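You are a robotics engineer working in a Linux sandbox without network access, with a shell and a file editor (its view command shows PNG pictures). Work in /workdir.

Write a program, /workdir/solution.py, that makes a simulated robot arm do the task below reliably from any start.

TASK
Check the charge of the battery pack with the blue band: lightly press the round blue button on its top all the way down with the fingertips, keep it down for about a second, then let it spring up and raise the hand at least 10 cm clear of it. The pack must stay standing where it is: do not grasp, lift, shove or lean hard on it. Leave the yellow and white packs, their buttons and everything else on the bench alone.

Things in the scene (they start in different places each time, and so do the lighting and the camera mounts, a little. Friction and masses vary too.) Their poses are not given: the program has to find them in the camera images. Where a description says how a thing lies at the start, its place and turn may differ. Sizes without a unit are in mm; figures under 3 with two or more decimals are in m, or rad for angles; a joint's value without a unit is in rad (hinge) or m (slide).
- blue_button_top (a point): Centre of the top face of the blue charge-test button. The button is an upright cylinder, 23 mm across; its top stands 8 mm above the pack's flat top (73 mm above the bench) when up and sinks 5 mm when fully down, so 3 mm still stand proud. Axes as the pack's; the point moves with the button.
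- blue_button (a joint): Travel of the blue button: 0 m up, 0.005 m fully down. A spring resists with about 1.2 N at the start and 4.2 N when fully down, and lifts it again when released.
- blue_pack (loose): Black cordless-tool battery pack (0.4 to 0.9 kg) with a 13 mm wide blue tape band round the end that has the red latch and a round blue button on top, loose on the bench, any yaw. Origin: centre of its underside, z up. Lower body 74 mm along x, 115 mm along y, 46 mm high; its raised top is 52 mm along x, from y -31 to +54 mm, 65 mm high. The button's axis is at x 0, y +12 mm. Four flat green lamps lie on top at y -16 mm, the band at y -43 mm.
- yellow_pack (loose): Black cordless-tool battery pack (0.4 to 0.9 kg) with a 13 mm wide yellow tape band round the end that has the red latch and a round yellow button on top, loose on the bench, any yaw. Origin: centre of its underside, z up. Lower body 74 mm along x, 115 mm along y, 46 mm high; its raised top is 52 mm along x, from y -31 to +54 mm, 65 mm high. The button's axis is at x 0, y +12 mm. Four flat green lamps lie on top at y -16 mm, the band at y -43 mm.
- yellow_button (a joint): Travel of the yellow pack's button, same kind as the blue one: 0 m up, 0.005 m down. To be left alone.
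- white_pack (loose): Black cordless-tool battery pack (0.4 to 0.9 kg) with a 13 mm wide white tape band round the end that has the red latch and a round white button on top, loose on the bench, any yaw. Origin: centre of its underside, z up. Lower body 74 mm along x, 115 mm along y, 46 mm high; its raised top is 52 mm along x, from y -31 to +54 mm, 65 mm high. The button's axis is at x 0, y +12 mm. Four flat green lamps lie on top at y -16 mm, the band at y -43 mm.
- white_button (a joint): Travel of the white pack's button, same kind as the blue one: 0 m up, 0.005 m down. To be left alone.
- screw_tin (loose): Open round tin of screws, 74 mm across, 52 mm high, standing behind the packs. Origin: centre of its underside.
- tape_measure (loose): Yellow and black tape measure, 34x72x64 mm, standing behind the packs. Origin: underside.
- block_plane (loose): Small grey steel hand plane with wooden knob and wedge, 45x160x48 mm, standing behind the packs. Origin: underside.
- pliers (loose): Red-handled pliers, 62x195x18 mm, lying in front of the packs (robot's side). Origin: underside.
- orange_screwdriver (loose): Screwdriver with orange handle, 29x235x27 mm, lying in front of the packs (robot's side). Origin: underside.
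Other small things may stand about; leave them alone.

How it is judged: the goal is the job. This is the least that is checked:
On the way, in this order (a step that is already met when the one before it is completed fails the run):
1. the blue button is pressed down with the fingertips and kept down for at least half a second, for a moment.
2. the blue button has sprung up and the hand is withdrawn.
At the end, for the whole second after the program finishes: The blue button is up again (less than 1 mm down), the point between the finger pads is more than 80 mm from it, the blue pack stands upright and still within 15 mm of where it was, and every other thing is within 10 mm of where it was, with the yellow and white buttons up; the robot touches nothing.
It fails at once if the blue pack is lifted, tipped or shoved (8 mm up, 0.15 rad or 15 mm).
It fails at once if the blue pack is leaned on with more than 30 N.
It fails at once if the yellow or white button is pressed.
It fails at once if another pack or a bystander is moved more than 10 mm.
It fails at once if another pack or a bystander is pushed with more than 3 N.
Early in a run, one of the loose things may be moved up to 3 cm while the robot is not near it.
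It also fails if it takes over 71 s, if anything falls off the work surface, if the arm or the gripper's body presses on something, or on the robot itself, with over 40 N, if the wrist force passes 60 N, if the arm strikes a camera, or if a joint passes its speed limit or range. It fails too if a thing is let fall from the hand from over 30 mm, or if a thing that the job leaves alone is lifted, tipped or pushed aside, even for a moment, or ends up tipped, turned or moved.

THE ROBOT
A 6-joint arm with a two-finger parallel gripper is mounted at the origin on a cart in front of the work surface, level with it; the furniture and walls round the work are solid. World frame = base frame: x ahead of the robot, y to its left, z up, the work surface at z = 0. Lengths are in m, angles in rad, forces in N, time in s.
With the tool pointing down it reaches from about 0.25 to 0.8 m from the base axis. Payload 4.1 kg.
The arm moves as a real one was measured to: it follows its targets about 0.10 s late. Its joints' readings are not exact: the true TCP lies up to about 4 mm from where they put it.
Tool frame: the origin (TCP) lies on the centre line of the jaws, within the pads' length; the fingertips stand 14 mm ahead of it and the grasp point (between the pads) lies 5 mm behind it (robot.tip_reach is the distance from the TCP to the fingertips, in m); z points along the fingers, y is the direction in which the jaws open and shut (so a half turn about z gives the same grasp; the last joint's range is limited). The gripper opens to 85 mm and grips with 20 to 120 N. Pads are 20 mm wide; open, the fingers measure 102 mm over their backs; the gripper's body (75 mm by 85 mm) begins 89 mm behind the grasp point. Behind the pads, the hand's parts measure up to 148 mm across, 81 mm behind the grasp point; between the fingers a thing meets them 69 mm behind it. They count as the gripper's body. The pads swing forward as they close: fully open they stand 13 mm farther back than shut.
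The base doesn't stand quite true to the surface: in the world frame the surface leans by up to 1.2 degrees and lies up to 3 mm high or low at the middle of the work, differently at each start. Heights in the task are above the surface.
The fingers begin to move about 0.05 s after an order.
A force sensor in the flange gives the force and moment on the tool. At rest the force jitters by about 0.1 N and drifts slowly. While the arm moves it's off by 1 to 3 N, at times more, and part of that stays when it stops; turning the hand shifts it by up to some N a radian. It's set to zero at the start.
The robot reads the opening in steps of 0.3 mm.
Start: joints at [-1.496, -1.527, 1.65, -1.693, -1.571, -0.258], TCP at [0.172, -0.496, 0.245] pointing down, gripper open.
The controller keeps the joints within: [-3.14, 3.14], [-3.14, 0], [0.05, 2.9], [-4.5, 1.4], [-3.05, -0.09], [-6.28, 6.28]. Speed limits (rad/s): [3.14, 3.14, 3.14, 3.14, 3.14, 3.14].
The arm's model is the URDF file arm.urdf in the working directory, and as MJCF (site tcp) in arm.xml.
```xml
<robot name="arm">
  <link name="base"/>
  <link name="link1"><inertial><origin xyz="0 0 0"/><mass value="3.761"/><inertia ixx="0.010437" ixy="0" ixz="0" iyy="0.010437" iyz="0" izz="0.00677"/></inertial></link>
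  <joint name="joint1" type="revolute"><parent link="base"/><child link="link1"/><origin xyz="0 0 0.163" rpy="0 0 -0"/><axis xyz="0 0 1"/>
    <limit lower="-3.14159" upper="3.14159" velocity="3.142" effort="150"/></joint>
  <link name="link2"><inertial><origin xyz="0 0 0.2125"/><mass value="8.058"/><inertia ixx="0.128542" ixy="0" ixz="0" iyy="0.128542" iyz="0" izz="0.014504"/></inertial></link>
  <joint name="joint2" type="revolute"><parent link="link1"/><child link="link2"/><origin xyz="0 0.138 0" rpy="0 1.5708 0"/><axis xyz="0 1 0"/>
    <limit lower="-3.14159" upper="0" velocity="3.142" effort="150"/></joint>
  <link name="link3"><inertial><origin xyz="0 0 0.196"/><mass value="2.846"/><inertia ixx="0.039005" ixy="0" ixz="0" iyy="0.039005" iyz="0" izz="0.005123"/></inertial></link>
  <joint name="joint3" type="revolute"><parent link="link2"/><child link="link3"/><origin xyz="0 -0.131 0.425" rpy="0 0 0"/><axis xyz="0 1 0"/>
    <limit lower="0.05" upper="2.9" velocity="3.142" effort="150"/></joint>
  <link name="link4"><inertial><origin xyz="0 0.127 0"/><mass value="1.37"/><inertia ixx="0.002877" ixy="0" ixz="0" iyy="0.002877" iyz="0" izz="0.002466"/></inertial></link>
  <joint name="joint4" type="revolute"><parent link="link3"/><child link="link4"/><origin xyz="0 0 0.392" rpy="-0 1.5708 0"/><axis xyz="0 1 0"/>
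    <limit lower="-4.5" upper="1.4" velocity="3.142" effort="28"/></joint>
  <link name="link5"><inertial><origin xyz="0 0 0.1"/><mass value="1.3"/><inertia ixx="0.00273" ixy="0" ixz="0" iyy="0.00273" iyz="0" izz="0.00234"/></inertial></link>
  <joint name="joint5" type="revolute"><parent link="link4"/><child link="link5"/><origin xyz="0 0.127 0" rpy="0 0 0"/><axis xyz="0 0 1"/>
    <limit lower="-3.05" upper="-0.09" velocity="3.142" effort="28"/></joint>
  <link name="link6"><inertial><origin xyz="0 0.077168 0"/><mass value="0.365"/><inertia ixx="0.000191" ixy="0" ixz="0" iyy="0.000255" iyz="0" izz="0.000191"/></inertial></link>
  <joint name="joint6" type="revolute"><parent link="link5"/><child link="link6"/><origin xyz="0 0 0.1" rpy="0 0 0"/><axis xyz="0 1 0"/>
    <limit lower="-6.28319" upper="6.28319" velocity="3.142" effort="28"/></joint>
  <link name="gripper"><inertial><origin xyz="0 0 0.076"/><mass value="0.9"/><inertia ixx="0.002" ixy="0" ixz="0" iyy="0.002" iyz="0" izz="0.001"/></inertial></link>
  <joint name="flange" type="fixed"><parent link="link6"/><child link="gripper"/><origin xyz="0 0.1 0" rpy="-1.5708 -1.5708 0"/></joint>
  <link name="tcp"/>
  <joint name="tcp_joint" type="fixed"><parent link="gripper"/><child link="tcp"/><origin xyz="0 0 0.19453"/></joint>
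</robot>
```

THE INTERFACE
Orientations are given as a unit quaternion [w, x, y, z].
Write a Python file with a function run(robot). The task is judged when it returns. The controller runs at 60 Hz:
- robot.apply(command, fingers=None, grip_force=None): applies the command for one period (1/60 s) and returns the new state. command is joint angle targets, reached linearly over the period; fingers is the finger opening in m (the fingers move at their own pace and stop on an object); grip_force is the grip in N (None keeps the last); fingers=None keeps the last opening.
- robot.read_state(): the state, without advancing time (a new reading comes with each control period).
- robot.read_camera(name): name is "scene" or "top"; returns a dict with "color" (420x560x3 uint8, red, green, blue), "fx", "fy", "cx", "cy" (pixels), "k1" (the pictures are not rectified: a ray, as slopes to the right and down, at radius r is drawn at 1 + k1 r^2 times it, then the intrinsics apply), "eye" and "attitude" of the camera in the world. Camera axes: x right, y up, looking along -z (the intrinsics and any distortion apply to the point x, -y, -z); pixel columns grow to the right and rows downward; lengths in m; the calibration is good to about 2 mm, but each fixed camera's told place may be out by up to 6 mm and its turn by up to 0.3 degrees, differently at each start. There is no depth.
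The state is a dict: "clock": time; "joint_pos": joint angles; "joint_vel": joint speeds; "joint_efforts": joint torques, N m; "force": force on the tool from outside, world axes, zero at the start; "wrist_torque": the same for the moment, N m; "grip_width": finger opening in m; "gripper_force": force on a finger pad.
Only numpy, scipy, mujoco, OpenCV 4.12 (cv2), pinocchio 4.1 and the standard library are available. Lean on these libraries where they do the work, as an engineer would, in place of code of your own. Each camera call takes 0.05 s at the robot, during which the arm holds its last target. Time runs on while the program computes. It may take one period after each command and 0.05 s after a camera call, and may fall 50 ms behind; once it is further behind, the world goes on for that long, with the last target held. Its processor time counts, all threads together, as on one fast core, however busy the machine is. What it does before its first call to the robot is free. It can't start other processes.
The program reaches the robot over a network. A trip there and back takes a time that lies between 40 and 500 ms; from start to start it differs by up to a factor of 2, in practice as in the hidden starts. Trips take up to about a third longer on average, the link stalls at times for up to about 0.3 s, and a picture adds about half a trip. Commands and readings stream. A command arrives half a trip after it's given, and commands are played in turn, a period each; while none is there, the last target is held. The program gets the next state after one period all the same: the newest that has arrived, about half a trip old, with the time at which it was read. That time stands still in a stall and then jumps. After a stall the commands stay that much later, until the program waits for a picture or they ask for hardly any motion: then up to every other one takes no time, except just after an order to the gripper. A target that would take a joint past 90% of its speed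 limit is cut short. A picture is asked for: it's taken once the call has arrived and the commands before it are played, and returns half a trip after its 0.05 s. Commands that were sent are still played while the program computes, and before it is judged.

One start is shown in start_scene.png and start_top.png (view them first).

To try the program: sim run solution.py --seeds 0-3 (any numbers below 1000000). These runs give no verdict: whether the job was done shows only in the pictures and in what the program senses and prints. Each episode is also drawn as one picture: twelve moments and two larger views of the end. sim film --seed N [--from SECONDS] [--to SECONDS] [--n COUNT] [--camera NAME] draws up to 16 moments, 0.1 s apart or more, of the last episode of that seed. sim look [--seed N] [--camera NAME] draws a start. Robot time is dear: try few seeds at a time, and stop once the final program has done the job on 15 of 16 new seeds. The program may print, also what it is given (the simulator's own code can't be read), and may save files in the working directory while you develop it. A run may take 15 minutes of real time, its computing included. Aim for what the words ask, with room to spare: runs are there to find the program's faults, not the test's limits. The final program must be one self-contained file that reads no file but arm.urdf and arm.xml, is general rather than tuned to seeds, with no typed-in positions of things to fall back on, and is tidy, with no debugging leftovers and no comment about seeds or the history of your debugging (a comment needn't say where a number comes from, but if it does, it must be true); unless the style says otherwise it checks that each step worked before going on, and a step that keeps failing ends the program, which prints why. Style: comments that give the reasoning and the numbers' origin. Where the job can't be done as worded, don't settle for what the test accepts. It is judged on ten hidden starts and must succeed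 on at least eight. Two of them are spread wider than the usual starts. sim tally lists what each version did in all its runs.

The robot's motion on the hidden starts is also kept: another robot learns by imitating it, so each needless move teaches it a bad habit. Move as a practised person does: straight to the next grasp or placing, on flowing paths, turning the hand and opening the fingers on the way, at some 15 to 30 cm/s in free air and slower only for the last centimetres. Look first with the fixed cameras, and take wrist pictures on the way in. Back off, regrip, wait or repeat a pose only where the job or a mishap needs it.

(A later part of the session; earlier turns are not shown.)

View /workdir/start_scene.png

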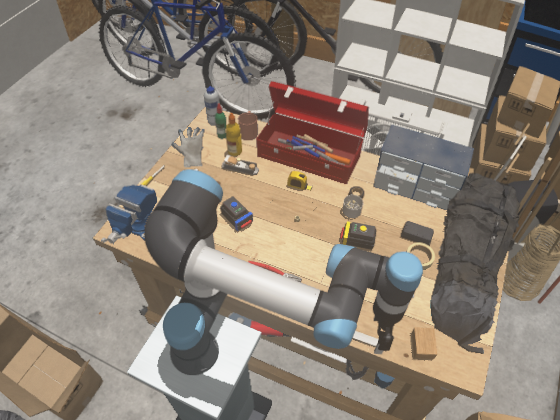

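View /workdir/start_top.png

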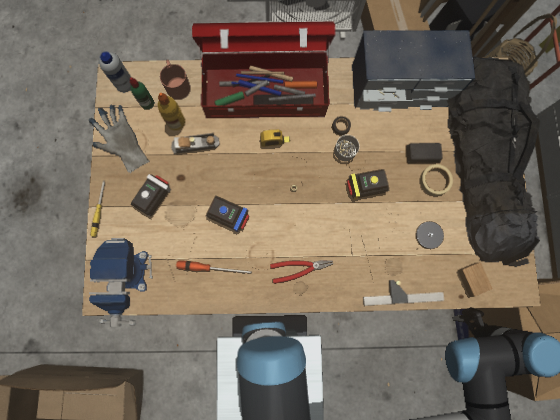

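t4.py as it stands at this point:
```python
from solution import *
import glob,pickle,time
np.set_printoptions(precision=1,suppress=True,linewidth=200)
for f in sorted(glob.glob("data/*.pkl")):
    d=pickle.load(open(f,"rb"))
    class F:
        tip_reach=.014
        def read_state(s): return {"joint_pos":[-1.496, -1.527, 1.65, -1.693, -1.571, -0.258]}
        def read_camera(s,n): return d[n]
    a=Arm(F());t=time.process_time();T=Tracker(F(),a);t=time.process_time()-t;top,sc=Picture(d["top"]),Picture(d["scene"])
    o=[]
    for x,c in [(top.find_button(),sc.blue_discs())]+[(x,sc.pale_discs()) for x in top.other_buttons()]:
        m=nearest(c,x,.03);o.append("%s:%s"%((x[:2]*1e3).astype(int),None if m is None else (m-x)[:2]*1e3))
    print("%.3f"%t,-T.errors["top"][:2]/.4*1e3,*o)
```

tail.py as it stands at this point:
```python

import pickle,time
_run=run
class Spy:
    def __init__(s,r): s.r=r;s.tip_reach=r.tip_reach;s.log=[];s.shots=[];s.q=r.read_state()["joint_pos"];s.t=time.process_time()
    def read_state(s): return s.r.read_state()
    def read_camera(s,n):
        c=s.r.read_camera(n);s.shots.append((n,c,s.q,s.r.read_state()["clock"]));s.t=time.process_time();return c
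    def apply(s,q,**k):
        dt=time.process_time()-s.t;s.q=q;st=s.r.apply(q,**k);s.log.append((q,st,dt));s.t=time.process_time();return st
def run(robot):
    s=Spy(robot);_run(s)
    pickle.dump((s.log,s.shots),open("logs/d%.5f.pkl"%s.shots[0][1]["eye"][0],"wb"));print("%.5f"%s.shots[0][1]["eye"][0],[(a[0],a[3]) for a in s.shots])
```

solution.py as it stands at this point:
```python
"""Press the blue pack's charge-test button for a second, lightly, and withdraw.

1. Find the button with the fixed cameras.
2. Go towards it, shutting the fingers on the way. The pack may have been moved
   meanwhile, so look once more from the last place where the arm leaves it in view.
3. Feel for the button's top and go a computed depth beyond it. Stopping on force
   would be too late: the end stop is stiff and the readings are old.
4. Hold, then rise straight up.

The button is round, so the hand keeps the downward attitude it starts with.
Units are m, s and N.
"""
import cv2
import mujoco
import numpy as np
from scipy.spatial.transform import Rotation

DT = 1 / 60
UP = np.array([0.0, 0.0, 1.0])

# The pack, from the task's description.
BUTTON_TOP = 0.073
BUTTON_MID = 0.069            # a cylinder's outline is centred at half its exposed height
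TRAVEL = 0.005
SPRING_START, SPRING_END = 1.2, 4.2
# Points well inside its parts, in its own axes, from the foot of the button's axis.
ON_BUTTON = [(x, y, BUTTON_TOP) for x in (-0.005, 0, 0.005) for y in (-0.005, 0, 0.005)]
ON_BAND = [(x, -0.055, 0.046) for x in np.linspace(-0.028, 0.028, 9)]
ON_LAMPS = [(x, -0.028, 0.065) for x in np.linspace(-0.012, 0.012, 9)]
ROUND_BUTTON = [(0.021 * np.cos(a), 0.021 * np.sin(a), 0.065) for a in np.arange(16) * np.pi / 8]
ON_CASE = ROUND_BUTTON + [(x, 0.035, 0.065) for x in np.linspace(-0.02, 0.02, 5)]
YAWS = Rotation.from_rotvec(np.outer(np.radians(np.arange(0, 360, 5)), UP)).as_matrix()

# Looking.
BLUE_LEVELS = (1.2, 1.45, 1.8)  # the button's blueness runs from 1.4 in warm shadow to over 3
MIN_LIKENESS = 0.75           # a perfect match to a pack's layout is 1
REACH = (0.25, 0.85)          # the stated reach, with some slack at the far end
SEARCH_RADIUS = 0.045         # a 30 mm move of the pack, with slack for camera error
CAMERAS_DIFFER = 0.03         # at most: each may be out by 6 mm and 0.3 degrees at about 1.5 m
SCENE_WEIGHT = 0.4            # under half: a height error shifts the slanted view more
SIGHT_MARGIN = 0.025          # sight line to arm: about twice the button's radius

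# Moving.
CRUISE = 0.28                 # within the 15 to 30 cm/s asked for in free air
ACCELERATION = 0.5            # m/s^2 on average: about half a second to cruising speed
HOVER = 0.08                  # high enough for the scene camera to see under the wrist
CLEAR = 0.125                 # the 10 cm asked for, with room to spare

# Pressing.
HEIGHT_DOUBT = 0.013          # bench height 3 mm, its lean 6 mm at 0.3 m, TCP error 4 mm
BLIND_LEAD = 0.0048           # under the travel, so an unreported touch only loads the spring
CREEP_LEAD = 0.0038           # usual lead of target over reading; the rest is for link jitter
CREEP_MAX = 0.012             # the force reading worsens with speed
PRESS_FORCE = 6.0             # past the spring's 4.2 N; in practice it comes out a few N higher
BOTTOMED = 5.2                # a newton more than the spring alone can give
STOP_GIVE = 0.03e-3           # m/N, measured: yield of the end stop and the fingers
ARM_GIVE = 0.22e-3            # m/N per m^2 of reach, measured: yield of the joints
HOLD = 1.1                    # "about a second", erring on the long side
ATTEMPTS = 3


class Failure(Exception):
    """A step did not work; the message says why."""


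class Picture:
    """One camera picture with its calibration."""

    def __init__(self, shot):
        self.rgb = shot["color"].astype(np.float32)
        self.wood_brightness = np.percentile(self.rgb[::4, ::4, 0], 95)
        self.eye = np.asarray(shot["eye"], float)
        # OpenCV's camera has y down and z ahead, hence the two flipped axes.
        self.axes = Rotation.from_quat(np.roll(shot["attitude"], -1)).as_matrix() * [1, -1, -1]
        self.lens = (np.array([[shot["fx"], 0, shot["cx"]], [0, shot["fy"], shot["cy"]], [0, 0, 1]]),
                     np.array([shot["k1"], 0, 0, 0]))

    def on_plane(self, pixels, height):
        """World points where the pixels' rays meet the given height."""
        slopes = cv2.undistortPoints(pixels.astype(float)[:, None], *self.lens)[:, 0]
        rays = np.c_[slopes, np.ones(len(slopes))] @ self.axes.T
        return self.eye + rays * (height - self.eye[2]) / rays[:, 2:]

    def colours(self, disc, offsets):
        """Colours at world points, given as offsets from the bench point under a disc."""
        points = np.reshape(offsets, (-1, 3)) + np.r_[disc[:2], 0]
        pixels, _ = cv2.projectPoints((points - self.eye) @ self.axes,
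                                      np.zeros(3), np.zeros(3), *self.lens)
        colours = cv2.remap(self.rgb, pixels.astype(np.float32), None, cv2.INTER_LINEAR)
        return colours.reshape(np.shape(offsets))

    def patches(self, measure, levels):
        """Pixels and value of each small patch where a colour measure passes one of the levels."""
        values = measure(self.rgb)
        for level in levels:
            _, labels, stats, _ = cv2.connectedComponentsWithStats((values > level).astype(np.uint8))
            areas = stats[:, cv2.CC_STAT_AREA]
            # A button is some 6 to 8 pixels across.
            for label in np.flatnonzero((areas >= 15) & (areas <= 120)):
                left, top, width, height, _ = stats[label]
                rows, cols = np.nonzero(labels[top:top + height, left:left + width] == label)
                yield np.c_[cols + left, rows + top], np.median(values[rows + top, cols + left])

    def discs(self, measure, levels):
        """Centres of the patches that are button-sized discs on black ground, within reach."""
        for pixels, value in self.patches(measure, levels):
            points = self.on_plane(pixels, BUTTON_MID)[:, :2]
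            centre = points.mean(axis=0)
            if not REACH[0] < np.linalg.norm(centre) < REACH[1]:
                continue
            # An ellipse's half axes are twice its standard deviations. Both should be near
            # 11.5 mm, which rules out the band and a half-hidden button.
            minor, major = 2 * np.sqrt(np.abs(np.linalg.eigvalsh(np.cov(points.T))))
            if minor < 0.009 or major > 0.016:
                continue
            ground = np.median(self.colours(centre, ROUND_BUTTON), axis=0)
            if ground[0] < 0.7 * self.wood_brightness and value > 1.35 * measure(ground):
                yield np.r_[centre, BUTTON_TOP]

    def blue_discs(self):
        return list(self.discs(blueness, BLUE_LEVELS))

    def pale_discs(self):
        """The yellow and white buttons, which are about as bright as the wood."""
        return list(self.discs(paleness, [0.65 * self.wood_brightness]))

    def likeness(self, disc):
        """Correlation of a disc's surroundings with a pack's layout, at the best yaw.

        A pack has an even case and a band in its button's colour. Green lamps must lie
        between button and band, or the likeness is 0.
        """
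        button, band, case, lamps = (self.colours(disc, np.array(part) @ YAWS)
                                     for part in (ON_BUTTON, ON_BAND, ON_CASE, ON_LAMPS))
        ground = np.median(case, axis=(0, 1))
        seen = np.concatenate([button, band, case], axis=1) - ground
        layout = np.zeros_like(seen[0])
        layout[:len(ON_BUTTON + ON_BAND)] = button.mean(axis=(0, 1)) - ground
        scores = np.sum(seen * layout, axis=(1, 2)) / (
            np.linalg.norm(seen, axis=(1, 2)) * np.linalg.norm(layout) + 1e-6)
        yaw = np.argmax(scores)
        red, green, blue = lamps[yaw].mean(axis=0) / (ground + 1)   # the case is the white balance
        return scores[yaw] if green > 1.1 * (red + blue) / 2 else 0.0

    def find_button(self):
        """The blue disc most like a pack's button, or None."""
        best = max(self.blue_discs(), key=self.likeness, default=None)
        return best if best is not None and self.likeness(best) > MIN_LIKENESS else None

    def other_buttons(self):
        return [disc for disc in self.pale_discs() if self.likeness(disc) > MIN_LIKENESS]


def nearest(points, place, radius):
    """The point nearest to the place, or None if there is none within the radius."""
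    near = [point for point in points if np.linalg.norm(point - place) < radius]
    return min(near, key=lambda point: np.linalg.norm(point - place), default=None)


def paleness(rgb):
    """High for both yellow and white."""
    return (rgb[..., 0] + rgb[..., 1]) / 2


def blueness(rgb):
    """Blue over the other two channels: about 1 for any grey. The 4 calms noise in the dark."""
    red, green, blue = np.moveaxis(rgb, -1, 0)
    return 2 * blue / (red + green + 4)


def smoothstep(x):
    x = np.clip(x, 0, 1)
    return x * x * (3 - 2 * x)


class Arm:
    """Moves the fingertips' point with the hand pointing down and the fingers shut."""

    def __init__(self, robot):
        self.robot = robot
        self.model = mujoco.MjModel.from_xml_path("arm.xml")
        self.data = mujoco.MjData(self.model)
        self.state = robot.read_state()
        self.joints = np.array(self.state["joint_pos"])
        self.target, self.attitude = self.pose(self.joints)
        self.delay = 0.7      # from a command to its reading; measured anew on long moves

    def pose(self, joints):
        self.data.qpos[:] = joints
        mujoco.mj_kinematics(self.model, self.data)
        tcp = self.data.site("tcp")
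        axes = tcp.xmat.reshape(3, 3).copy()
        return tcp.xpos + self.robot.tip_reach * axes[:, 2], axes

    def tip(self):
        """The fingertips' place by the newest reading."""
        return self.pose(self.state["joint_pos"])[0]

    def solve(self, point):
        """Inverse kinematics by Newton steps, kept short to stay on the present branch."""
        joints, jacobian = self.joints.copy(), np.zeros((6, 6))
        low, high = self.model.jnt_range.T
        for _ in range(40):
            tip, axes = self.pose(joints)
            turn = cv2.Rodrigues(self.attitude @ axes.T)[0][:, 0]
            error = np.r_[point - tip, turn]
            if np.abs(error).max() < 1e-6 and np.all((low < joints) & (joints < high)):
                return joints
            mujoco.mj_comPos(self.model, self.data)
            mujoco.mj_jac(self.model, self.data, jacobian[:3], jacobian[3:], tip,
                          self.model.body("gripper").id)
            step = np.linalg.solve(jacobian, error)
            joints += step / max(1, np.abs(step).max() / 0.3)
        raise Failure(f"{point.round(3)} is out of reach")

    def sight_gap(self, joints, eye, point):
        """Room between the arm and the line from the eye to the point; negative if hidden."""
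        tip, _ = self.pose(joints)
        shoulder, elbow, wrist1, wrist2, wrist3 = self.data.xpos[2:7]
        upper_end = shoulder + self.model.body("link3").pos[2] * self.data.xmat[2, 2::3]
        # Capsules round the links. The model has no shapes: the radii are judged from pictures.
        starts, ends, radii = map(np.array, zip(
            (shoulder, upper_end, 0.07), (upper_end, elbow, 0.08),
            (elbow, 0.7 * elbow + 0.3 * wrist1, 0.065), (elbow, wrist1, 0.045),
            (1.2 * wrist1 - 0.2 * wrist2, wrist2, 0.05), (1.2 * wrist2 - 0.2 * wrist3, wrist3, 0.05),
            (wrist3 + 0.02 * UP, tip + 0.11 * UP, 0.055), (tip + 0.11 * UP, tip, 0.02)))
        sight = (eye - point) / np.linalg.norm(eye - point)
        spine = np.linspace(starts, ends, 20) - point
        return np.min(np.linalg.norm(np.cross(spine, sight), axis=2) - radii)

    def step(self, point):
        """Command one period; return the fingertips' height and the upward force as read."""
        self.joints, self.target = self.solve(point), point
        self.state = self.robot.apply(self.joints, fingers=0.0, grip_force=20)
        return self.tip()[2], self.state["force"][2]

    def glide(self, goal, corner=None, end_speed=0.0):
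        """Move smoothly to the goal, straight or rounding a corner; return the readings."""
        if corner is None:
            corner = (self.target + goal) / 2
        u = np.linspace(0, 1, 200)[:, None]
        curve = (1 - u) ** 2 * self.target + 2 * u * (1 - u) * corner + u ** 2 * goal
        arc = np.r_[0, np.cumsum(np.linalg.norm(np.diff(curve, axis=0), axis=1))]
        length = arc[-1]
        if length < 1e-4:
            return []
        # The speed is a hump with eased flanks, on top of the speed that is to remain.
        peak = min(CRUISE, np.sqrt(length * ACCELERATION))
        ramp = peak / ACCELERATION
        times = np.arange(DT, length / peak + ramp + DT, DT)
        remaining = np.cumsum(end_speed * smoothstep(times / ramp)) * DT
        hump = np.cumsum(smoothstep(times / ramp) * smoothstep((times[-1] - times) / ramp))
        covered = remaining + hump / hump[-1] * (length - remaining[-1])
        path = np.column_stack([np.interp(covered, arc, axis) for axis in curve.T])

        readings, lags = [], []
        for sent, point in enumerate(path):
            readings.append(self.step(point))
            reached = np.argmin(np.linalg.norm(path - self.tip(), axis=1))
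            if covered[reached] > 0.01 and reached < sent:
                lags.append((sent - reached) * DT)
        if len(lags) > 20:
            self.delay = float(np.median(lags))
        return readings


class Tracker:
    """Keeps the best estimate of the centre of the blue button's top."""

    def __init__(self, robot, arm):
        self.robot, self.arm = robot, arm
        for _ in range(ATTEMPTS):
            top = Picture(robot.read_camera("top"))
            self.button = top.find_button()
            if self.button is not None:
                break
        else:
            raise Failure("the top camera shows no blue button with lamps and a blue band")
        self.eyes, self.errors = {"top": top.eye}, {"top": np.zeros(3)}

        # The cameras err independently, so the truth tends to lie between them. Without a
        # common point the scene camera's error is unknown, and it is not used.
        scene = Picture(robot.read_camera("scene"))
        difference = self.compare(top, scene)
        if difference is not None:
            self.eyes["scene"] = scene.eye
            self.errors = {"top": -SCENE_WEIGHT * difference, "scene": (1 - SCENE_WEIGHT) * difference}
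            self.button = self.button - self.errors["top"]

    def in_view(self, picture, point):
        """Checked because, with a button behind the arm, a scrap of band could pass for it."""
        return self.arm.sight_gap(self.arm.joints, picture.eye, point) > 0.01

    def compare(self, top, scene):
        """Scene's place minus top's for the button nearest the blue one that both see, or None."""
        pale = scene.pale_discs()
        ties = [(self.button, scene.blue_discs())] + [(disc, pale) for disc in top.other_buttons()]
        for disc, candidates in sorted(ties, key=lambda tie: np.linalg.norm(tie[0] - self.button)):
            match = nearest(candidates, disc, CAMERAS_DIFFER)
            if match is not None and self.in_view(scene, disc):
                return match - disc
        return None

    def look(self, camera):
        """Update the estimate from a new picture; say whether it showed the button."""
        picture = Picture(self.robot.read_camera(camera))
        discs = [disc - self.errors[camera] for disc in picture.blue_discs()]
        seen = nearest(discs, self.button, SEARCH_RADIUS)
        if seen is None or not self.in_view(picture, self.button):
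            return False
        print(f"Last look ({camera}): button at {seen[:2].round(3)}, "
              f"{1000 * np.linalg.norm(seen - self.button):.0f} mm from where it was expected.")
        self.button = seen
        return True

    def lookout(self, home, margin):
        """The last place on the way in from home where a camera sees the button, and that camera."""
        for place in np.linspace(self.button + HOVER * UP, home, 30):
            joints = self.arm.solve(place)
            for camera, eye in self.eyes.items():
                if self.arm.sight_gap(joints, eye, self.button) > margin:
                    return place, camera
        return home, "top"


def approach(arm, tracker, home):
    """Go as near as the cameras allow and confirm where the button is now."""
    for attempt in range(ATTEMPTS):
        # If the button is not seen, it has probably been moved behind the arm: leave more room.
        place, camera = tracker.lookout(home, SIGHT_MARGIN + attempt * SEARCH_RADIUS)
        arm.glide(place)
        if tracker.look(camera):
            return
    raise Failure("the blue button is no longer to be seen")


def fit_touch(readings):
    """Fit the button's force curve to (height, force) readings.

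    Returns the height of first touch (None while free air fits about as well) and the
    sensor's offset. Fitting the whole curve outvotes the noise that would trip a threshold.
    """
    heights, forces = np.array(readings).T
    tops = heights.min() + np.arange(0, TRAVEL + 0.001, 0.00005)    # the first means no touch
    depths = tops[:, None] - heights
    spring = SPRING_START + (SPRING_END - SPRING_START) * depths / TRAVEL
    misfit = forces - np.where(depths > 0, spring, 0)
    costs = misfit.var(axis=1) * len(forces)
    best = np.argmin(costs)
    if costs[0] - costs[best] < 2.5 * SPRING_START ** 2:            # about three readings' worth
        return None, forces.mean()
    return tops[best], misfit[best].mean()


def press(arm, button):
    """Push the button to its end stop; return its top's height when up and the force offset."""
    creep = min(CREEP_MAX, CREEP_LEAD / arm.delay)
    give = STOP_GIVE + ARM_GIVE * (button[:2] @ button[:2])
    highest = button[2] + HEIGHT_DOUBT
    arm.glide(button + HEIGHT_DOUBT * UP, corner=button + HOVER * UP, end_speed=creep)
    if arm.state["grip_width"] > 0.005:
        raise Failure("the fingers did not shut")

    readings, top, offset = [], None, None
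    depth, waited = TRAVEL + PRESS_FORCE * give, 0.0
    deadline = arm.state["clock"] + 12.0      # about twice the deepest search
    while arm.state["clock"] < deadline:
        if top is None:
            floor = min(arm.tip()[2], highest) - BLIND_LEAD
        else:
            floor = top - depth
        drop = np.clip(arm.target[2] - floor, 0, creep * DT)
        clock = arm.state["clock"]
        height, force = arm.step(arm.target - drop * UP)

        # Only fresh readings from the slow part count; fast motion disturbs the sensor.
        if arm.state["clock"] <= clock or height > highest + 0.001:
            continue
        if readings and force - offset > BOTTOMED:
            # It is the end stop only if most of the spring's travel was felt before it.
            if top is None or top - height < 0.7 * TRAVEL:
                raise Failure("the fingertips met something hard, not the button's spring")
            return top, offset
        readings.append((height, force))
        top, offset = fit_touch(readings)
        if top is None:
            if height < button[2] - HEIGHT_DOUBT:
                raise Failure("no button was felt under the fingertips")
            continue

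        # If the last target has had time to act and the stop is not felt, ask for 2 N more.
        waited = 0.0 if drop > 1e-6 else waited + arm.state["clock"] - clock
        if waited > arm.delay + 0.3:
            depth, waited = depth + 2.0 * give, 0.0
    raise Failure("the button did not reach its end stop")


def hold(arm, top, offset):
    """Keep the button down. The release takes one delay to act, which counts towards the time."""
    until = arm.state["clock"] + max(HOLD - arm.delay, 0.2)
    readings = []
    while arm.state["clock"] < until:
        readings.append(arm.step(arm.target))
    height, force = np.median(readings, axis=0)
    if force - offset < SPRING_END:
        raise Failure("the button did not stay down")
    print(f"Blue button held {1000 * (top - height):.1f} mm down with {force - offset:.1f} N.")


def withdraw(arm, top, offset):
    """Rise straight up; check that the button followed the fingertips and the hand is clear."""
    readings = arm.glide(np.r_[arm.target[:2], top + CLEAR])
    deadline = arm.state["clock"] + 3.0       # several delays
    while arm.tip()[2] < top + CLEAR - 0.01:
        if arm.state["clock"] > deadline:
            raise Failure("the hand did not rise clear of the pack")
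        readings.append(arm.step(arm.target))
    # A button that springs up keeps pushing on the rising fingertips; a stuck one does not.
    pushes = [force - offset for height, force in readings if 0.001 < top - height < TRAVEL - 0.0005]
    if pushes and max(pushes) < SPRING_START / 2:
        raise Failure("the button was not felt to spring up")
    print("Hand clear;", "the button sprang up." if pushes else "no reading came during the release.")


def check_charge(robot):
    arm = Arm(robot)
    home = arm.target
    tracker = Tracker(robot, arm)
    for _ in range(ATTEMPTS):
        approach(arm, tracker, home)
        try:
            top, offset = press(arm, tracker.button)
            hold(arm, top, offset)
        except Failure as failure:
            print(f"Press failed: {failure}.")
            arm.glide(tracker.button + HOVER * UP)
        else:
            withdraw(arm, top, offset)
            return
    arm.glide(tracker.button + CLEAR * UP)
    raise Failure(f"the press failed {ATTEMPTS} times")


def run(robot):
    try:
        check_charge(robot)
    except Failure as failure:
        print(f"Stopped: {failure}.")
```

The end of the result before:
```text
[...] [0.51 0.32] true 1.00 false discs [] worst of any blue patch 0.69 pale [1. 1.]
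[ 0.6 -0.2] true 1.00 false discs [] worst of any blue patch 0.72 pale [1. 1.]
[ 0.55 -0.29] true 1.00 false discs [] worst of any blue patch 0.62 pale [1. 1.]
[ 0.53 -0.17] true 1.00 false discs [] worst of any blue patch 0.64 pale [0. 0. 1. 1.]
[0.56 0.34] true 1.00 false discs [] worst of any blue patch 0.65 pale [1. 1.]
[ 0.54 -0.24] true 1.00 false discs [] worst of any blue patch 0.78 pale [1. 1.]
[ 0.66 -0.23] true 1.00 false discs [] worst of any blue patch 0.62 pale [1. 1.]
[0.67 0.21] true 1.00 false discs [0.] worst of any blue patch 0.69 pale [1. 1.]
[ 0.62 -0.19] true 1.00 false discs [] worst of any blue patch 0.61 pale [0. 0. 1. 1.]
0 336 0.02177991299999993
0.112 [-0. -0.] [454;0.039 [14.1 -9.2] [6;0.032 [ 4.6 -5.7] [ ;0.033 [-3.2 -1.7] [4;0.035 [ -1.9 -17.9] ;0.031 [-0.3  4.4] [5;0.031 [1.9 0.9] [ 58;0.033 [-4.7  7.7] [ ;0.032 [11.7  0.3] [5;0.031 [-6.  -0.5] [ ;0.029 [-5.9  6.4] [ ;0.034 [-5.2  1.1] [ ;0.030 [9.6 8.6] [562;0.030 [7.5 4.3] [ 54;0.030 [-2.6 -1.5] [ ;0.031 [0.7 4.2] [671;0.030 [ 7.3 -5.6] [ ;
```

```bash
cd /workdir; python3 - <<'E'
s=open("solution.py").read()
s=s.replace("MIN_LIKENESS = 0.75           # a perfect match to a pack's layout is 1","MIN_LIKENESS = 0.85           # measured: packs score about 1, other blue things under 0.8")
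s=s.replace("[0.65 * self.wood_brightness]","self.wood_brightness * np.array([0.65, 0.8])")
open("solution.py","w").write(s)
E
python3 t4.py | cut -c1-20 | tr '\n' ';'; echo; sim run solution.py --seeds 103,201,203 | grep -v drawn; sed -n '/^class Arm/,$p' solution.py
```

```text
0.121 [ 3.2 -4.4] [4;0.050 [14.1 -9.2] [6;0.047 [ 4.6 -5.7] [ ;0.049 [-1.9 -0.4] [4;0.044 [ -1.9 -17.9] ;0.044 [-0.3  4.4] [5;0.043 [1.3 1.9] [ 58;0.050 [-4.6  7.7] [ ;0.041 [12.3  2.6] [5;0.048 [-6.  -0.5] [ ;0.040 [-6.   6.7] [ ;0.048 [-5.2  1.1] [ ;0.042 [7.7 8. ] [562;0.047 [7.5 4.3] [ 54;0.045 [-2.6 -1.5] [ ;0.047 [0.7 4.2] [671;0.047 [ 7.3 -5.6] [ ;
seed 103: ran (12.62 s)
  peaks (forces smoothed over 0.04 s; joint_speed as a share of its limit): {'wrist_N': 9.34, 'joint_speed': 0.18}
  printed:
    Last look (scene): button at [ 0.675 -0.148], 0 mm from where it was expected.
    Blue button held 5.0 mm down with 7.9 N.
    Hand clear; the button sprang up.
seed 201: ran (13.93 s)
  peaks (forces smoothed over 0.04 s; joint_speed as a share of its limit): {'wrist_N': 7.22, 'joint_speed': 0.28}
  printed:
    Last look (top): button at [0.456 0.304], 0 mm from where it was expected.
    Blue button held 5.2 mm down with 6.9 N.
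    Hand clear; the button sprang up.
seed 203: ran (12.45 s)
  peaks (forces smoothed over 0.04 s; joint_speed as a share of its limit): {'wrist_N': 8.69, 'joint_speed': 0.21}
  printed:
    Last look (top): button at [0.629 0.138], 0 mm from where it was expected.
    Blue button held 5.2 mm down with 7.9 N.
    Hand clear; the button sprang up.
3 run
class Arm:
    """Moves the fingertips' point with the hand pointing down and the fingers shut."""

    def __init__(self, robot):
        self.robot = robot
        self.model = mujoco.MjModel.from_xml_path("arm.xml")
        self.data = mujoco.MjData(self.model)
        self.state = robot.read_state()
        self.joints = np.array(self.state["joint_pos"])
        self.target, self.attitude = self.pose(self.joints)
        self.delay = 0.7      # from a command to its reading; measured anew on long moves

    def pose(self, joints):
        self.data.qpos[:] = joints
        mujoco.mj_kinematics(self.model, self.data)
        tcp = self.data.site("tcp")
        axes = tcp.xmat.reshape(3, 3).copy()
        return tcp.xpos + self.robot.tip_reach * axes[:, 2], axes

    def tip(self):
        """The fingertips' place by the newest reading."""
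        return self.pose(self.state["joint_pos"])[0]

    def solve(self, point):
        """Inverse kinematics by Newton steps, kept short to stay on the present branch."""
        joints, jacobian = self.joints.copy(), np.zeros((6, 6))
        low, high = self.model.jnt_range.T
        for _ in range(40):
            tip, axes = self.pose(joints)
            turn = cv2.Rodrigues(self.attitude @ axes.T)[0][:, 0]
            error = np.r_[point - tip, turn]
            if np.abs(error).max() < 1e-6 and np.all((low < joints) & (joints < high)):
                return joints
            mujoco.mj_comPos(self.model, self.data)
            mujoco.mj_jac(self.model, self.data, jacobian[:3], jacobian[3:], tip,
                          self.model.body("gripper").id)
            step = np.linalg.solve(jacobian, error)
            joints += step / max(1, np.abs(step).max() / 0.3)
        raise Failure(f"{point.round(3)} is out of reach")

    def sight_gap(self, joints, eye, point):
        """Room between the arm and the line from the eye to the point; negative if hidden."""
        tip, _ = self.pose(joints)
        shoulder, elbow, wrist1, wrist2, wrist3 = self.data.xpos[2:7]
        upper_end = shoulder + self.model.body("link3").pos[2] * self.data.xmat[2, 2::3]
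        # Capsules round the links. The model has no shapes: the radii are judged from pictures.
        starts, ends, radii = map(np.array, zip(
            (shoulder, upper_end, 0.07), (upper_end, elbow, 0.08),
            (elbow, 0.7 * elbow + 0.3 * wrist1, 0.065), (elbow, wrist1, 0.045),
            (1.2 * wrist1 - 0.2 * wrist2, wrist2, 0.05), (1.2 * wrist2 - 0.2 * wrist3, wrist3, 0.05),
            (wrist3 + 0.02 * UP, tip + 0.11 * UP, 0.055), (tip + 0.11 * UP, tip, 0.02)))
        sight = (eye - point) / np.linalg.norm(eye - point)
        spine = np.linspace(starts, ends, 20) - point
        return np.min(np.linalg.norm(np.cross(spine, sight), axis=2) - radii)

    def step(self, point):
        """Command one period; return the fingertips' height and the upward force as read."""
        self.joints, self.target = self.solve(point), point
        self.state = self.robot.apply(self.joints, fingers=0.0, grip_force=20)
        return self.tip()[2], self.state["force"][2]

    def glide(self, goal, corner=None, end_speed=0.0):
        """Move smoothly to the goal, straight or rounding a corner; return the readings."""
        if corner is None:
            corner = (self.target + goal) / 2
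        u = np.linspace(0, 1, 200)[:, None]
        curve = (1 - u) ** 2 * self.target + 2 * u * (1 - u) * corner + u ** 2 * goal
        arc = np.r_[0, np.cumsum(np.linalg.norm(np.diff(curve, axis=0), axis=1))]
        length = arc[-1]
        if length < 1e-4:
            return []
        # The speed is a hump with eased flanks, on top of the speed that is to remain.
        peak = min(CRUISE, np.sqrt(length * ACCELERATION))
        ramp = peak / ACCELERATION
        times = np.arange(DT, length / peak + ramp + DT, DT)
        remaining = np.cumsum(end_speed * smoothstep(times / ramp)) * DT
        hump = np.cumsum(smoothstep(times / ramp) * smoothstep((times[-1] - times) / ramp))
        covered = remaining + hump / hump[-1] * (length - remaining[-1])
        path = np.column_stack([np.interp(covered, arc, axis) for axis in curve.T])

        readings, lags = [], []
        for sent, point in enumerate(path):
            readings.append(self.step(point))
            reached = np.argmin(np.linalg.norm(path - self.tip(), axis=1))
            if covered[reached] > 0.01 and reached < sent:
                lags.append((sent - reached) * DT)
        if len(lags) > 20:
            self.delay = float(np.median(lags))
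        return readings


class Tracker:
    """Keeps the best estimate of the centre of the blue button's top."""

    def __init__(self, robot, arm):
        self.robot, self.arm = robot, arm
        for _ in range(ATTEMPTS):
            top = Picture(robot.read_camera("top"))
            self.button = top.find_button()
            if self.button is not None:
                break
        else:
            raise Failure("the top camera shows no blue button with lamps and a blue band")
        self.eyes, self.errors = {"top": top.eye}, {"top": np.zeros(3)}

        # The cameras err independently, so the truth tends to lie between them. Without a
        # common point the scene camera's error is unknown, and it is not used.
        scene = Picture(robot.read_camera("scene"))
        difference = self.compare(top, scene)
        if difference is not None:
            self.eyes["scene"] = scene.eye
            self.errors = {"top": -SCENE_WEIGHT * difference, "scene": (1 - SCENE_WEIGHT) * difference}
            self.button = self.button - self.errors["top"]

    def in_view(self, picture, point):
        """Checked because, with a button behind the arm, a scrap of band could pass for it."""
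        return self.arm.sight_gap(self.arm.joints, picture.eye, point) > 0.01

    def compare(self, top, scene):
        """Scene's place minus top's for the button nearest the blue one that both see, or None."""
        pale = scene.pale_discs()
        ties = [(self.button, scene.blue_discs())] + [(disc, pale) for disc in top.other_buttons()]
        for disc, candidates in sorted(ties, key=lambda tie: np.linalg.norm(tie[0] - self.button)):
            match = nearest(candidates, disc, CAMERAS_DIFFER)
            if match is not None and self.in_view(scene, disc):
                return match - disc
        return None

    def look(self, camera):
        """Update the estimate from a new picture; say whether it showed the button."""
        picture = Picture(self.robot.read_camera(camera))
        discs = [disc - self.errors[camera] for disc in picture.blue_discs()]
        seen = nearest(discs, self.button, SEARCH_RADIUS)
        if seen is None or not self.in_view(picture, self.button):
            return False
        print(f"Last look ({camera}): button at {seen[:2].round(3)}, "
              f"{1000 * np.linalg.norm(seen - self.button):.0f} mm from where it was expected.")
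        self.button = seen
        return True

    def lookout(self, home, margin):
        """The last place on the way in from home where a camera sees the button, and that camera."""
        for place in np.linspace(self.button + HOVER * UP, home, 30):
            joints = self.arm.solve(place)
            for camera, eye in self.eyes.items():
                if self.arm.sight_gap(joints, eye, self.button) > margin:
                    return place, camera
        return home, "top"


def approach(arm, tracker, home):
    """Go as near as the cameras allow and confirm where the button is now."""
    for attempt in range(ATTEMPTS):
        # If the button is not seen, it has probably been moved behind the arm: leave more room.
        place, camera = tracker.lookout(home, SIGHT_MARGIN + attempt * SEARCH_RADIUS)
        arm.glide(place)
        if tracker.look(camera):
            return
    raise Failure("the blue button is no longer to be seen")


def fit_touch(readings):
    """Fit the button's force curve to (height, force) readings.

    Returns the height of first touch (None while free air fits about as well) and the
    sensor's offset. Fitting the whole curve outvotes the noise that would trip a threshold.
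    """
    heights, forces = np.array(readings).T
    tops = heights.min() + np.arange(0, TRAVEL + 0.001, 0.00005)    # the first means no touch
    depths = tops[:, None] - heights
    spring = SPRING_START + (SPRING_END - SPRING_START) * depths / TRAVEL
    misfit = forces - np.where(depths > 0, spring, 0)
    costs = misfit.var(axis=1) * len(forces)
    best = np.argmin(costs)
    if costs[0] - costs[best] < 2.5 * SPRING_START ** 2:            # about three readings' worth
        return None, forces.mean()
    return tops[best], misfit[best].mean()


def press(arm, button):
    """Push the button to its end stop; return its top's height when up and the force offset."""
    creep = min(CREEP_MAX, CREEP_LEAD / arm.delay)
    give = STOP_GIVE + ARM_GIVE * (button[:2] @ button[:2])
    highest = button[2] + HEIGHT_DOUBT
    arm.glide(button + HEIGHT_DOUBT * UP, corner=button + HOVER * UP, end_speed=creep)
    if arm.state["grip_width"] > 0.005:
        raise Failure("the fingers did not shut")

    readings, top, offset = [], None, None
    depth, waited = TRAVEL + PRESS_FORCE * give, 0.0
    deadline = arm.state["clock"] + 12.0      # about twice the deepest search
    while arm.state["clock"] < deadline:
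        if top is None:
            floor = min(arm.tip()[2], highest) - BLIND_LEAD
        else:
            floor = top - depth
        drop = np.clip(arm.target[2] - floor, 0, creep * DT)
        clock = arm.state["clock"]
        height, force = arm.step(arm.target - drop * UP)

        # Only fresh readings from the slow part count; fast motion disturbs the sensor.
        if arm.state["clock"] <= clock or height > highest + 0.001:
            continue
        if readings and force - offset > BOTTOMED:
            # It is the end stop only if most of the spring's travel was felt before it.
            if top is None or top - height < 0.7 * TRAVEL:
                raise Failure("the fingertips met something hard, not the button's spring")
            return top, offset
        readings.append((height, force))
        top, offset = fit_touch(readings)
        if top is None:
            if height < button[2] - HEIGHT_DOUBT:
                raise Failure("no button was felt under the fingertips")
            continue

        # If the last target has had time to act and the stop is not felt, ask for 2 N more.
        waited = 0.0 if drop > 1e-6 else waited + arm.state["clock"] - clock
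        if waited > arm.delay + 0.3:
            depth, waited = depth + 2.0 * give, 0.0
    raise Failure("the button did not reach its end stop")


def hold(arm, top, offset):
    """Keep the button down. The release takes one delay to act, which counts towards the time."""
    until = arm.state["clock"] + max(HOLD - arm.delay, 0.2)
    readings = []
    while arm.state["clock"] < until:
        readings.append(arm.step(arm.target))
    height, force = np.median(readings, axis=0)
    if force - offset < SPRING_END:
        raise Failure("the button did not stay down")
    print(f"Blue button held {1000 * (top - height):.1f} mm down with {force - offset:.1f} N.")


def withdraw(arm, top, offset):
    """Rise straight up; check that the button followed the fingertips and the hand is clear."""
    readings = arm.glide(np.r_[arm.target[:2], top + CLEAR])
    deadline = arm.state["clock"] + 3.0       # several delays
    while arm.tip()[2] < top + CLEAR - 0.01:
        if arm.state["clock"] > deadline:
            raise Failure("the hand did not rise clear of the pack")
        readings.append(arm.step(arm.target))
    # A button that springs up keeps pushing on the rising fingertips; a stuck one does not.
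    pushes = [force - offset for height, force in readings if 0.001 < top - height < TRAVEL - 0.0005]
    if pushes and max(pushes) < SPRING_START / 2:
        raise Failure("the button was not felt to spring up")
    print("Hand clear;", "the button sprang up." if pushes else "no reading came during the release.")


def check_charge(robot):
    arm = Arm(robot)
    home = arm.target
    tracker = Tracker(robot, arm)
    for _ in range(ATTEMPTS):
        approach(arm, tracker, home)
        try:
            top, offset = press(arm, tracker.button)
            hold(arm, top, offset)
        except Failure as failure:
            print(f"Press failed: {failure}.")
            arm.glide(tracker.button + HOVER * UP)
        else:
            withdraw(arm, top, offset)
            return
    arm.glide(tracker.button + CLEAR * UP)
    raise Failure(f"the press failed {ATTEMPTS} times")


def run(robot):
    try:
        check_charge(robot)
    except Failure as failure:
        print(f"Stopped: {failure}.")
```

```bash
cd /workdir; sim run solution.py --seeds 300-315 | grep -v -e drawn -e printed | sed 's/(forces smoothed[^)]*)//'; python3 - <<'E'
s=open("spoof.py").read();open("spoof.py","w").write(open("solution.py").read()+s[s.index("\nimport pickle,time"):])
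E
sim run spoof.py --seeds 7,10 | grep -v drawn
```

```text
seed 300: ran (13.16 s)
  peaks : {'wrist_N': 7.51, 'joint_speed': 0.19}
    Last look (scene): button at [ 0.574 -0.139], 0 mm from where it was expected.
    Blue button held 5.2 mm down with 7.3 N.
    Hand clear; the button sprang up.
seed 301: ran (13.33 s)
  peaks : {'wrist_N': 7.6, 'joint_speed': 0.18}
    Last look (scene): button at [ 0.563 -0.348], 1 mm from where it was expected.
    Blue button held 5.2 mm down with 7.1 N.
    Hand clear; the button sprang up.
seed 302: ran (13.0 s)
  peaks : {'wrist_N': 8.27, 'joint_speed': 0.21}
    Last look (scene): button at [0.604 0.084], 1 mm from where it was expected.
    Blue button held 5.1 mm down with 7.4 N.
    Hand clear; the button sprang up.
seed 303: ran (13.03 s)
  peaks : {'wrist_N': 8.51, 'joint_speed': 0.18}
    Last look (scene): button at [ 0.588 -0.322], 2 mm from where it was expected.
    Blue button held 5.2 mm down with 7.5 N.
    Hand clear; the button sprang up.
seed 304: ran (13.38 s)
  peaks : {'wrist_N': 8.74, 'joint_speed': 0.21}
    Last look (scene): button at [ 0.485 -0.083], 0 mm from where it was expected.
    Blue button held 5.1 mm down with 7.8 N.
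    Hand clear; the button sprang up.
seed 305: ran (13.82 s)
  peaks : {'wrist_N': 8.74, 'joint_speed': 0.2}
    Last look (scene): button at [ 0.551 -0.044], 1 mm from where it was expected.
    Blue button held 5.2 mm down with 8.0 N.
    Hand clear; the button sprang up.
seed 306: ran (12.78 s)
  peaks : {'wrist_N': 7.51, 'joint_speed': 0.28}
    Last look (top): button at [0.427 0.216], 0 mm from where it was expected.
    Blue button held 5.2 mm down with 7.2 N.
    Hand clear; the button sprang up.
seed 307: ran (12.76 s)
  peaks : {'wrist_N': 9.37, 'joint_speed': 0.18}
    Last look (scene): button at [ 0.615 -0.284], 0 mm from where it was expected.
    Blue button held 5.3 mm down with 8.1 N.
    Hand clear; the button sprang up.
seed 308: ran (13.32 s)
  peaks : {'wrist_N': 7.3, 'joint_speed': 0.25}
    Last look (top): button at [0.497 0.183], 0 mm from where it was expected.
    Blue button held 5.2 mm down with 6.9 N.
    Hand clear; the button sprang up.
seed 309: ran (14.02 s)
  peaks : {'wrist_N': 10.92, 'joint_speed': 0.2}
    Last look (scene): button at [0.611 0.032], 0 mm from where it was expected.
    Blue button held 5.0 mm down with 8.7 N.
    Hand clear; the button sprang up.
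seed 310: ran (16.34 s)
  peaks : {'wrist_N': 7.55, 'joint_speed': 0.25}
    Last look (top): button at [0.569 0.401], 0 mm from where it was expected.
    Blue button held 5.2 mm down with 6.4 N.
    Hand clear; the button sprang up.
seed 311: ran (14.64 s)
  peaks : {'wrist_N': 9.01, 'joint_speed': 0.25}
    Last look (top): button at [0.539 0.303], 0 mm from where it was expected.
    Blue button held 5.1 mm down with 7.8 N.
    Hand clear; the button sprang up.
seed 312: ran (12.97 s)
  peaks : {'wrist_N': 8.53, 'joint_speed': 0.21}
    Last look (top): button at [ 0.462 -0.131], 0 mm from where it was expected.
    Blue button held 5.2 mm down with 7.7 N.
    Hand clear; the button sprang up.
seed 313: ran (15.52 s)
  peaks : {'wrist_N': 7.36, 'joint_speed': 0.25}
    Last look (top): button at [0.536 0.286], 0 mm from where it was expected.
    Blue button held 5.2 mm down with 7.0 N.
    Hand clear; the button sprang up.
seed 314: ran (13.2 s)
  peaks : {'wrist_N': 8.02, 'joint_speed': 0.28}
    Last look (top): button at [0.465 0.322], 0 mm from where it was expected.
    Blue button held 5.1 mm down with 7.5 N.
    Hand clear; the button sprang up.
seed 315: ran (13.96 s)
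  peaks : {'wrist_N': 8.18, 'joint_speed': 0.27}
    Last look (top): button at [0.511 0.344], 0 mm from where it was expected.
    Blue button held 5.2 mm down with 7.0 N.
    Hand clear; the button sprang up.
16 run
seed 7: ran (13.86 s)
  peaks (forces smoothed over 0.04 s; joint_speed as a share of its limit): {'wrist_N': 7.63, 'joint_speed': 0.19}
  printed:
    spoof [ 0.02918668 -0.00693814  0.        ]
    Last look (scene): button at [ 0.593 -0.201], 33 mm from where it was expected.
    Blue button held 5.2 mm down with 7.2 N.
    Hand clear; the button sprang up.
    0.30012 [('top', 0.6667), ('scene', 1.65), ('scene', 5.075)]
seed 10: ran (12.68 s)
  peaks (forces smoothed over 0.04 s; joint_speed as a share of its limit): {'wrist_N': 7.15, 'joint_speed': 0.19}
  printed:
    spoof [ 0.02723946 -0.01257029  0.        ]
    Last look (scene): button at [ 0.543 -0.238], 30 mm from where it was expected.
    Blue button held 5.2 mm down with 6.7 N.
    Hand clear; the button sprang up.
    0.31764 [('top', 0.5333), ('scene', 1.3), ('scene', 4.45)]
2 run
```

```bash
cd /workdir; python3 - <<'E'
import cv2,glob,numpy as np
T=[]
for s in range(300,316):
    im=cv2.imread(glob.glob(f"pics/film_*_{s}.png")[0]);a=im[:225,:300];b=im[450:675,900:1200]
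    o=b.copy();m=cv2.absdiff(a,b).max(2)>25;o[m]=o[m]*.5+np.array([127,0,127])
    T.append(cv2.resize(o[45:185,50:270],None,fx=2.1,fy=2.1,interpolation=0))
cv2.imwrite("a.png",np.vstack([np.hstack(T[i:i+4]) for i in range(0,16,4)]))
E
cp pics/film_*_310.png b.png; sim tally; mkdir -p dev; mv t*.py an.py base.py dev.py grab.py occ.py pl.py probe.py spoof.py view.py watch.py new.txt data logs dev/; ls
```

View /workdir/a.png

View /workdir/b.png

```text
version 1, grab.py: 9 runs, on seeds 0-5,103,201,203; peak wrist force 0 N, highest fall 0 mm, largest shift of a thing to be left alone 0 mm
version 2, watch.py: 8 runs, on seeds 6-13; peak wrist force 0 N, highest fall 0 mm, largest shift of a thing to be left alone 0 mm
version 3, probe.py: 3 runs, on seeds 0-2; peak wrist force 30 N, highest fall 0 mm, largest shift of a thing to be left alone 1 mm
version 4, dev.py: 4 runs, on seeds 2-5; peak wrist force 13 N, highest fall 0 mm, largest shift of a thing to be left alone 0 mm
version 5, spoof.py: 4 runs, on seeds 6-9; peak wrist force 10 N, highest fall 0 mm, largest shift of a thing to be left alone 0 mm
version 6, solution.py: 8 runs, on seeds 100-107; peak wrist force 9 N, highest fall 0 mm, largest shift of a thing to be left alone 0 mm
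version 7, solution.py: 16 runs, on seeds 200-215; peak wrist force 9 N, highest fall 0 mm, largest shift of a thing to be left alone 0 mm
version 8, solution.py as it stands: 19 runs, on seeds 103,201,203,300-315; peak wrist force 11 N, highest fall 0 mm, largest shift of a thing to be left alone 0 mm
version 9, spoof.py: 2 runs, on seeds 7,10; peak wrist force 8 N, highest fall 0 mm, largest shift of a thing to be left alone 0 mm
a.png
arm.urdf
arm.xml
b.png
dev
pics
solution.py
start_scene.png
start_top.png
```

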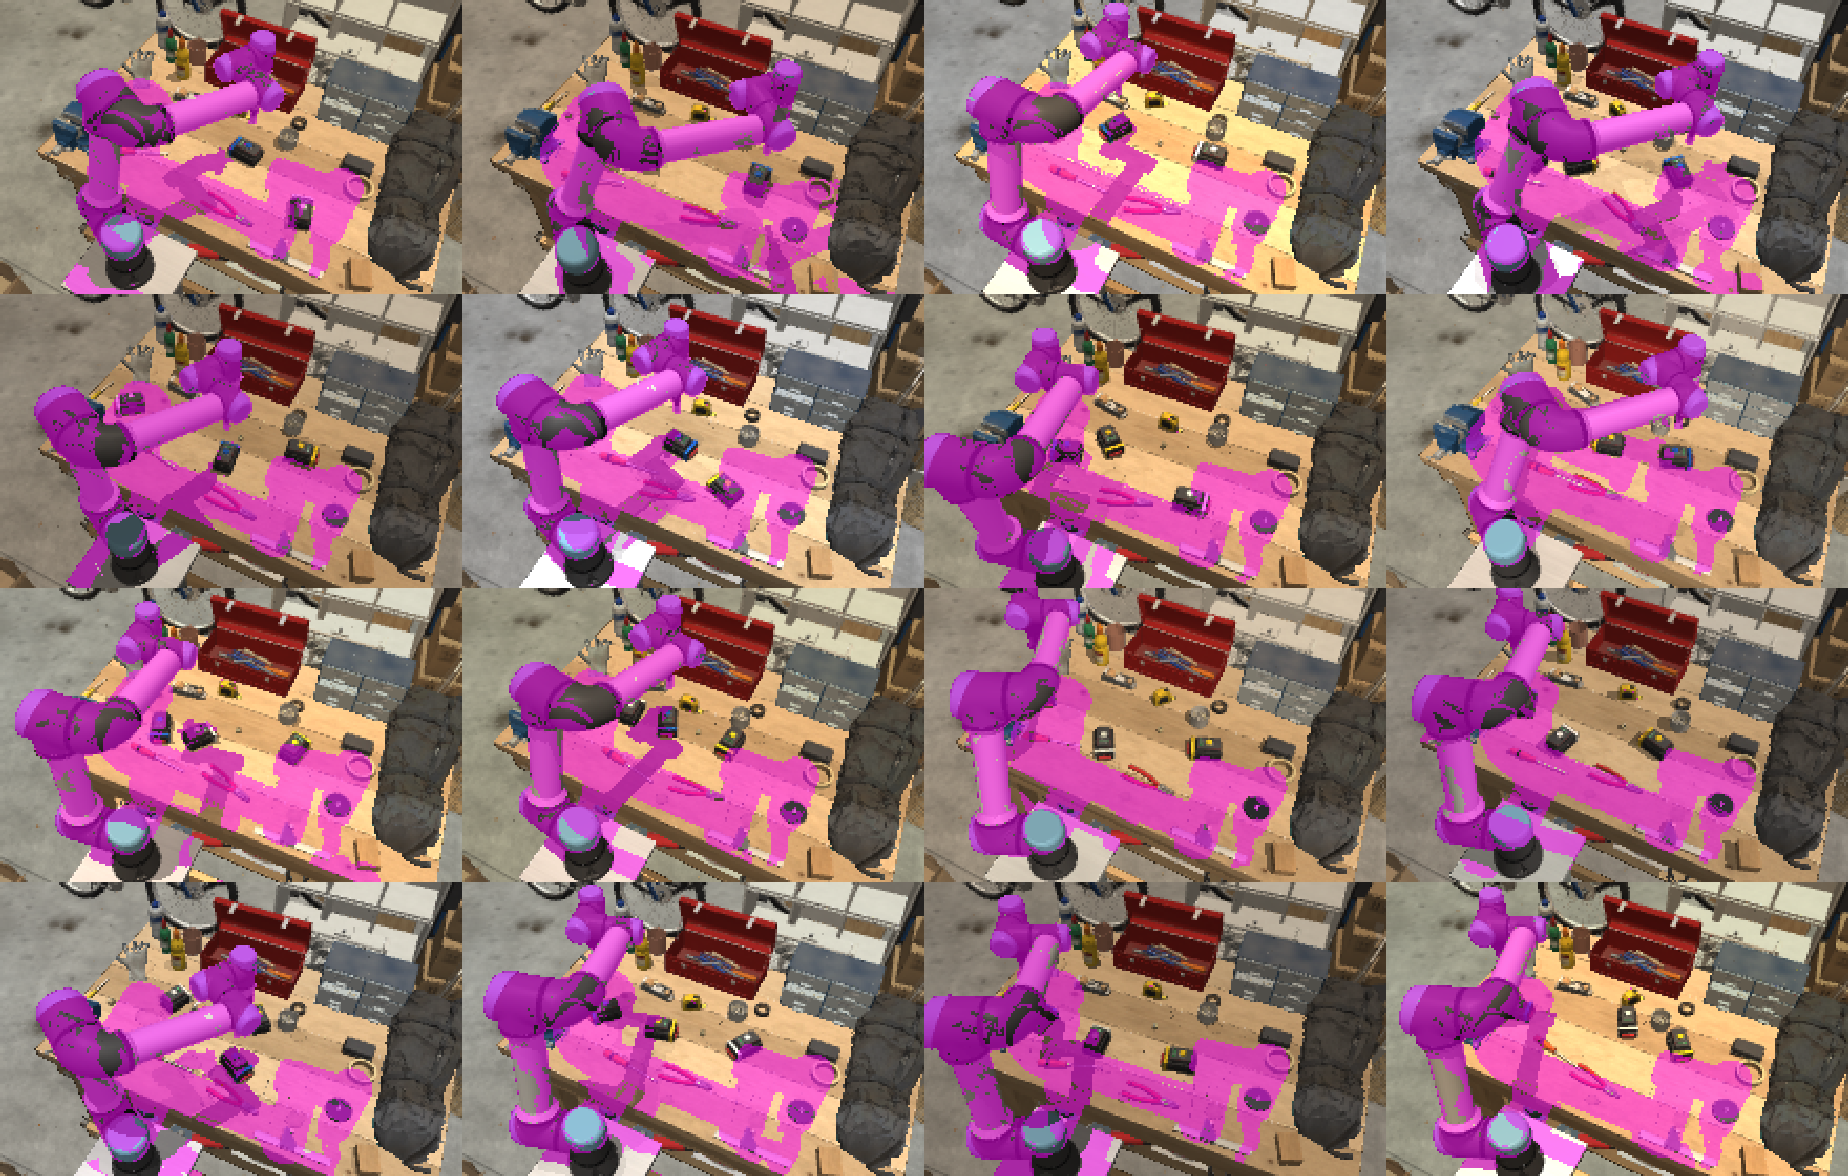

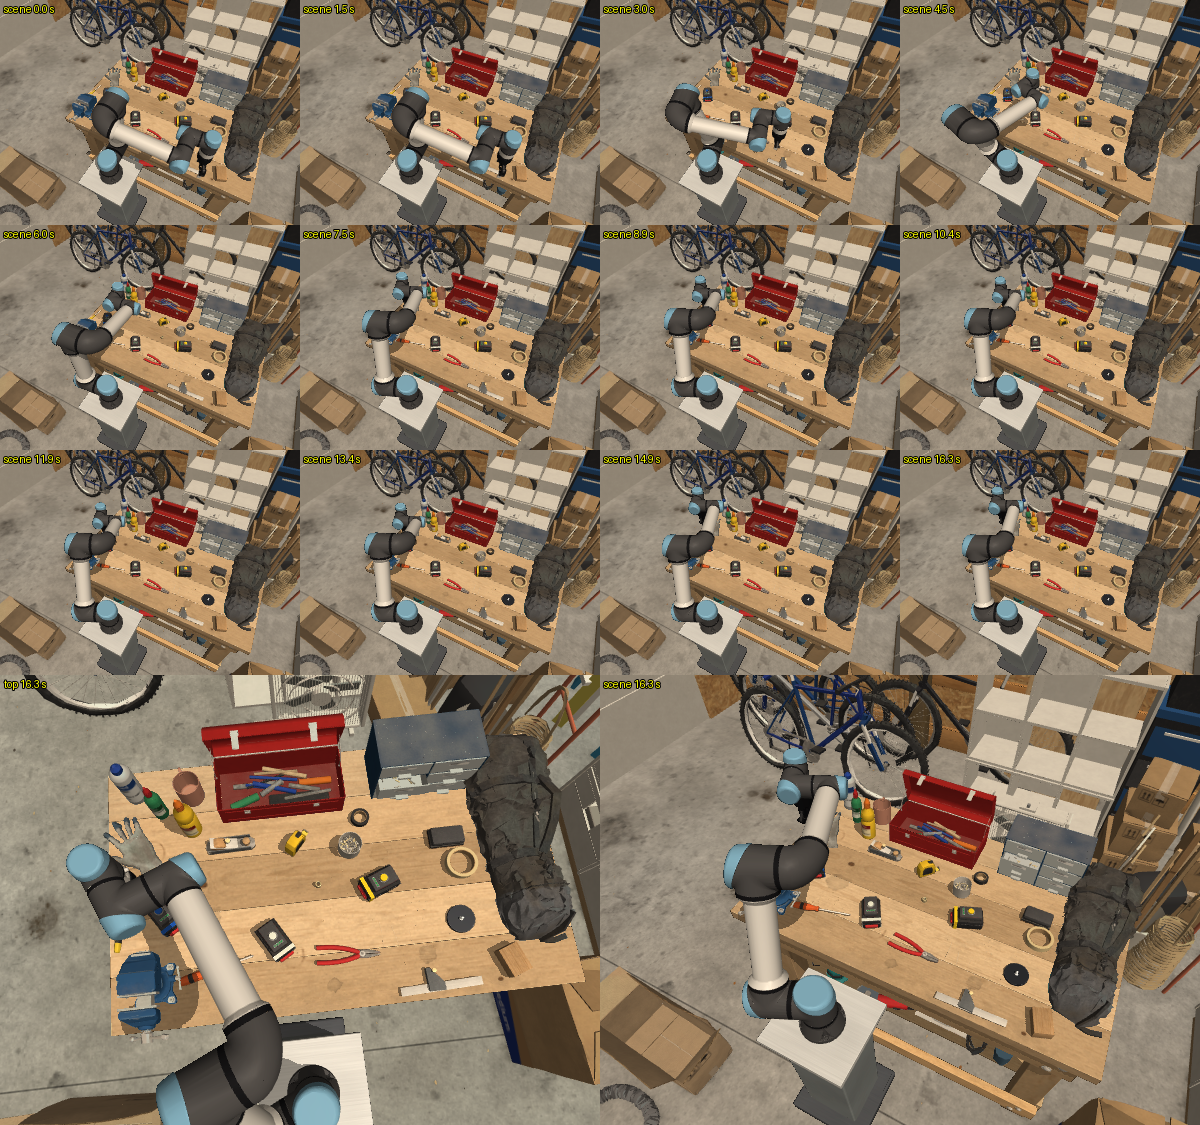

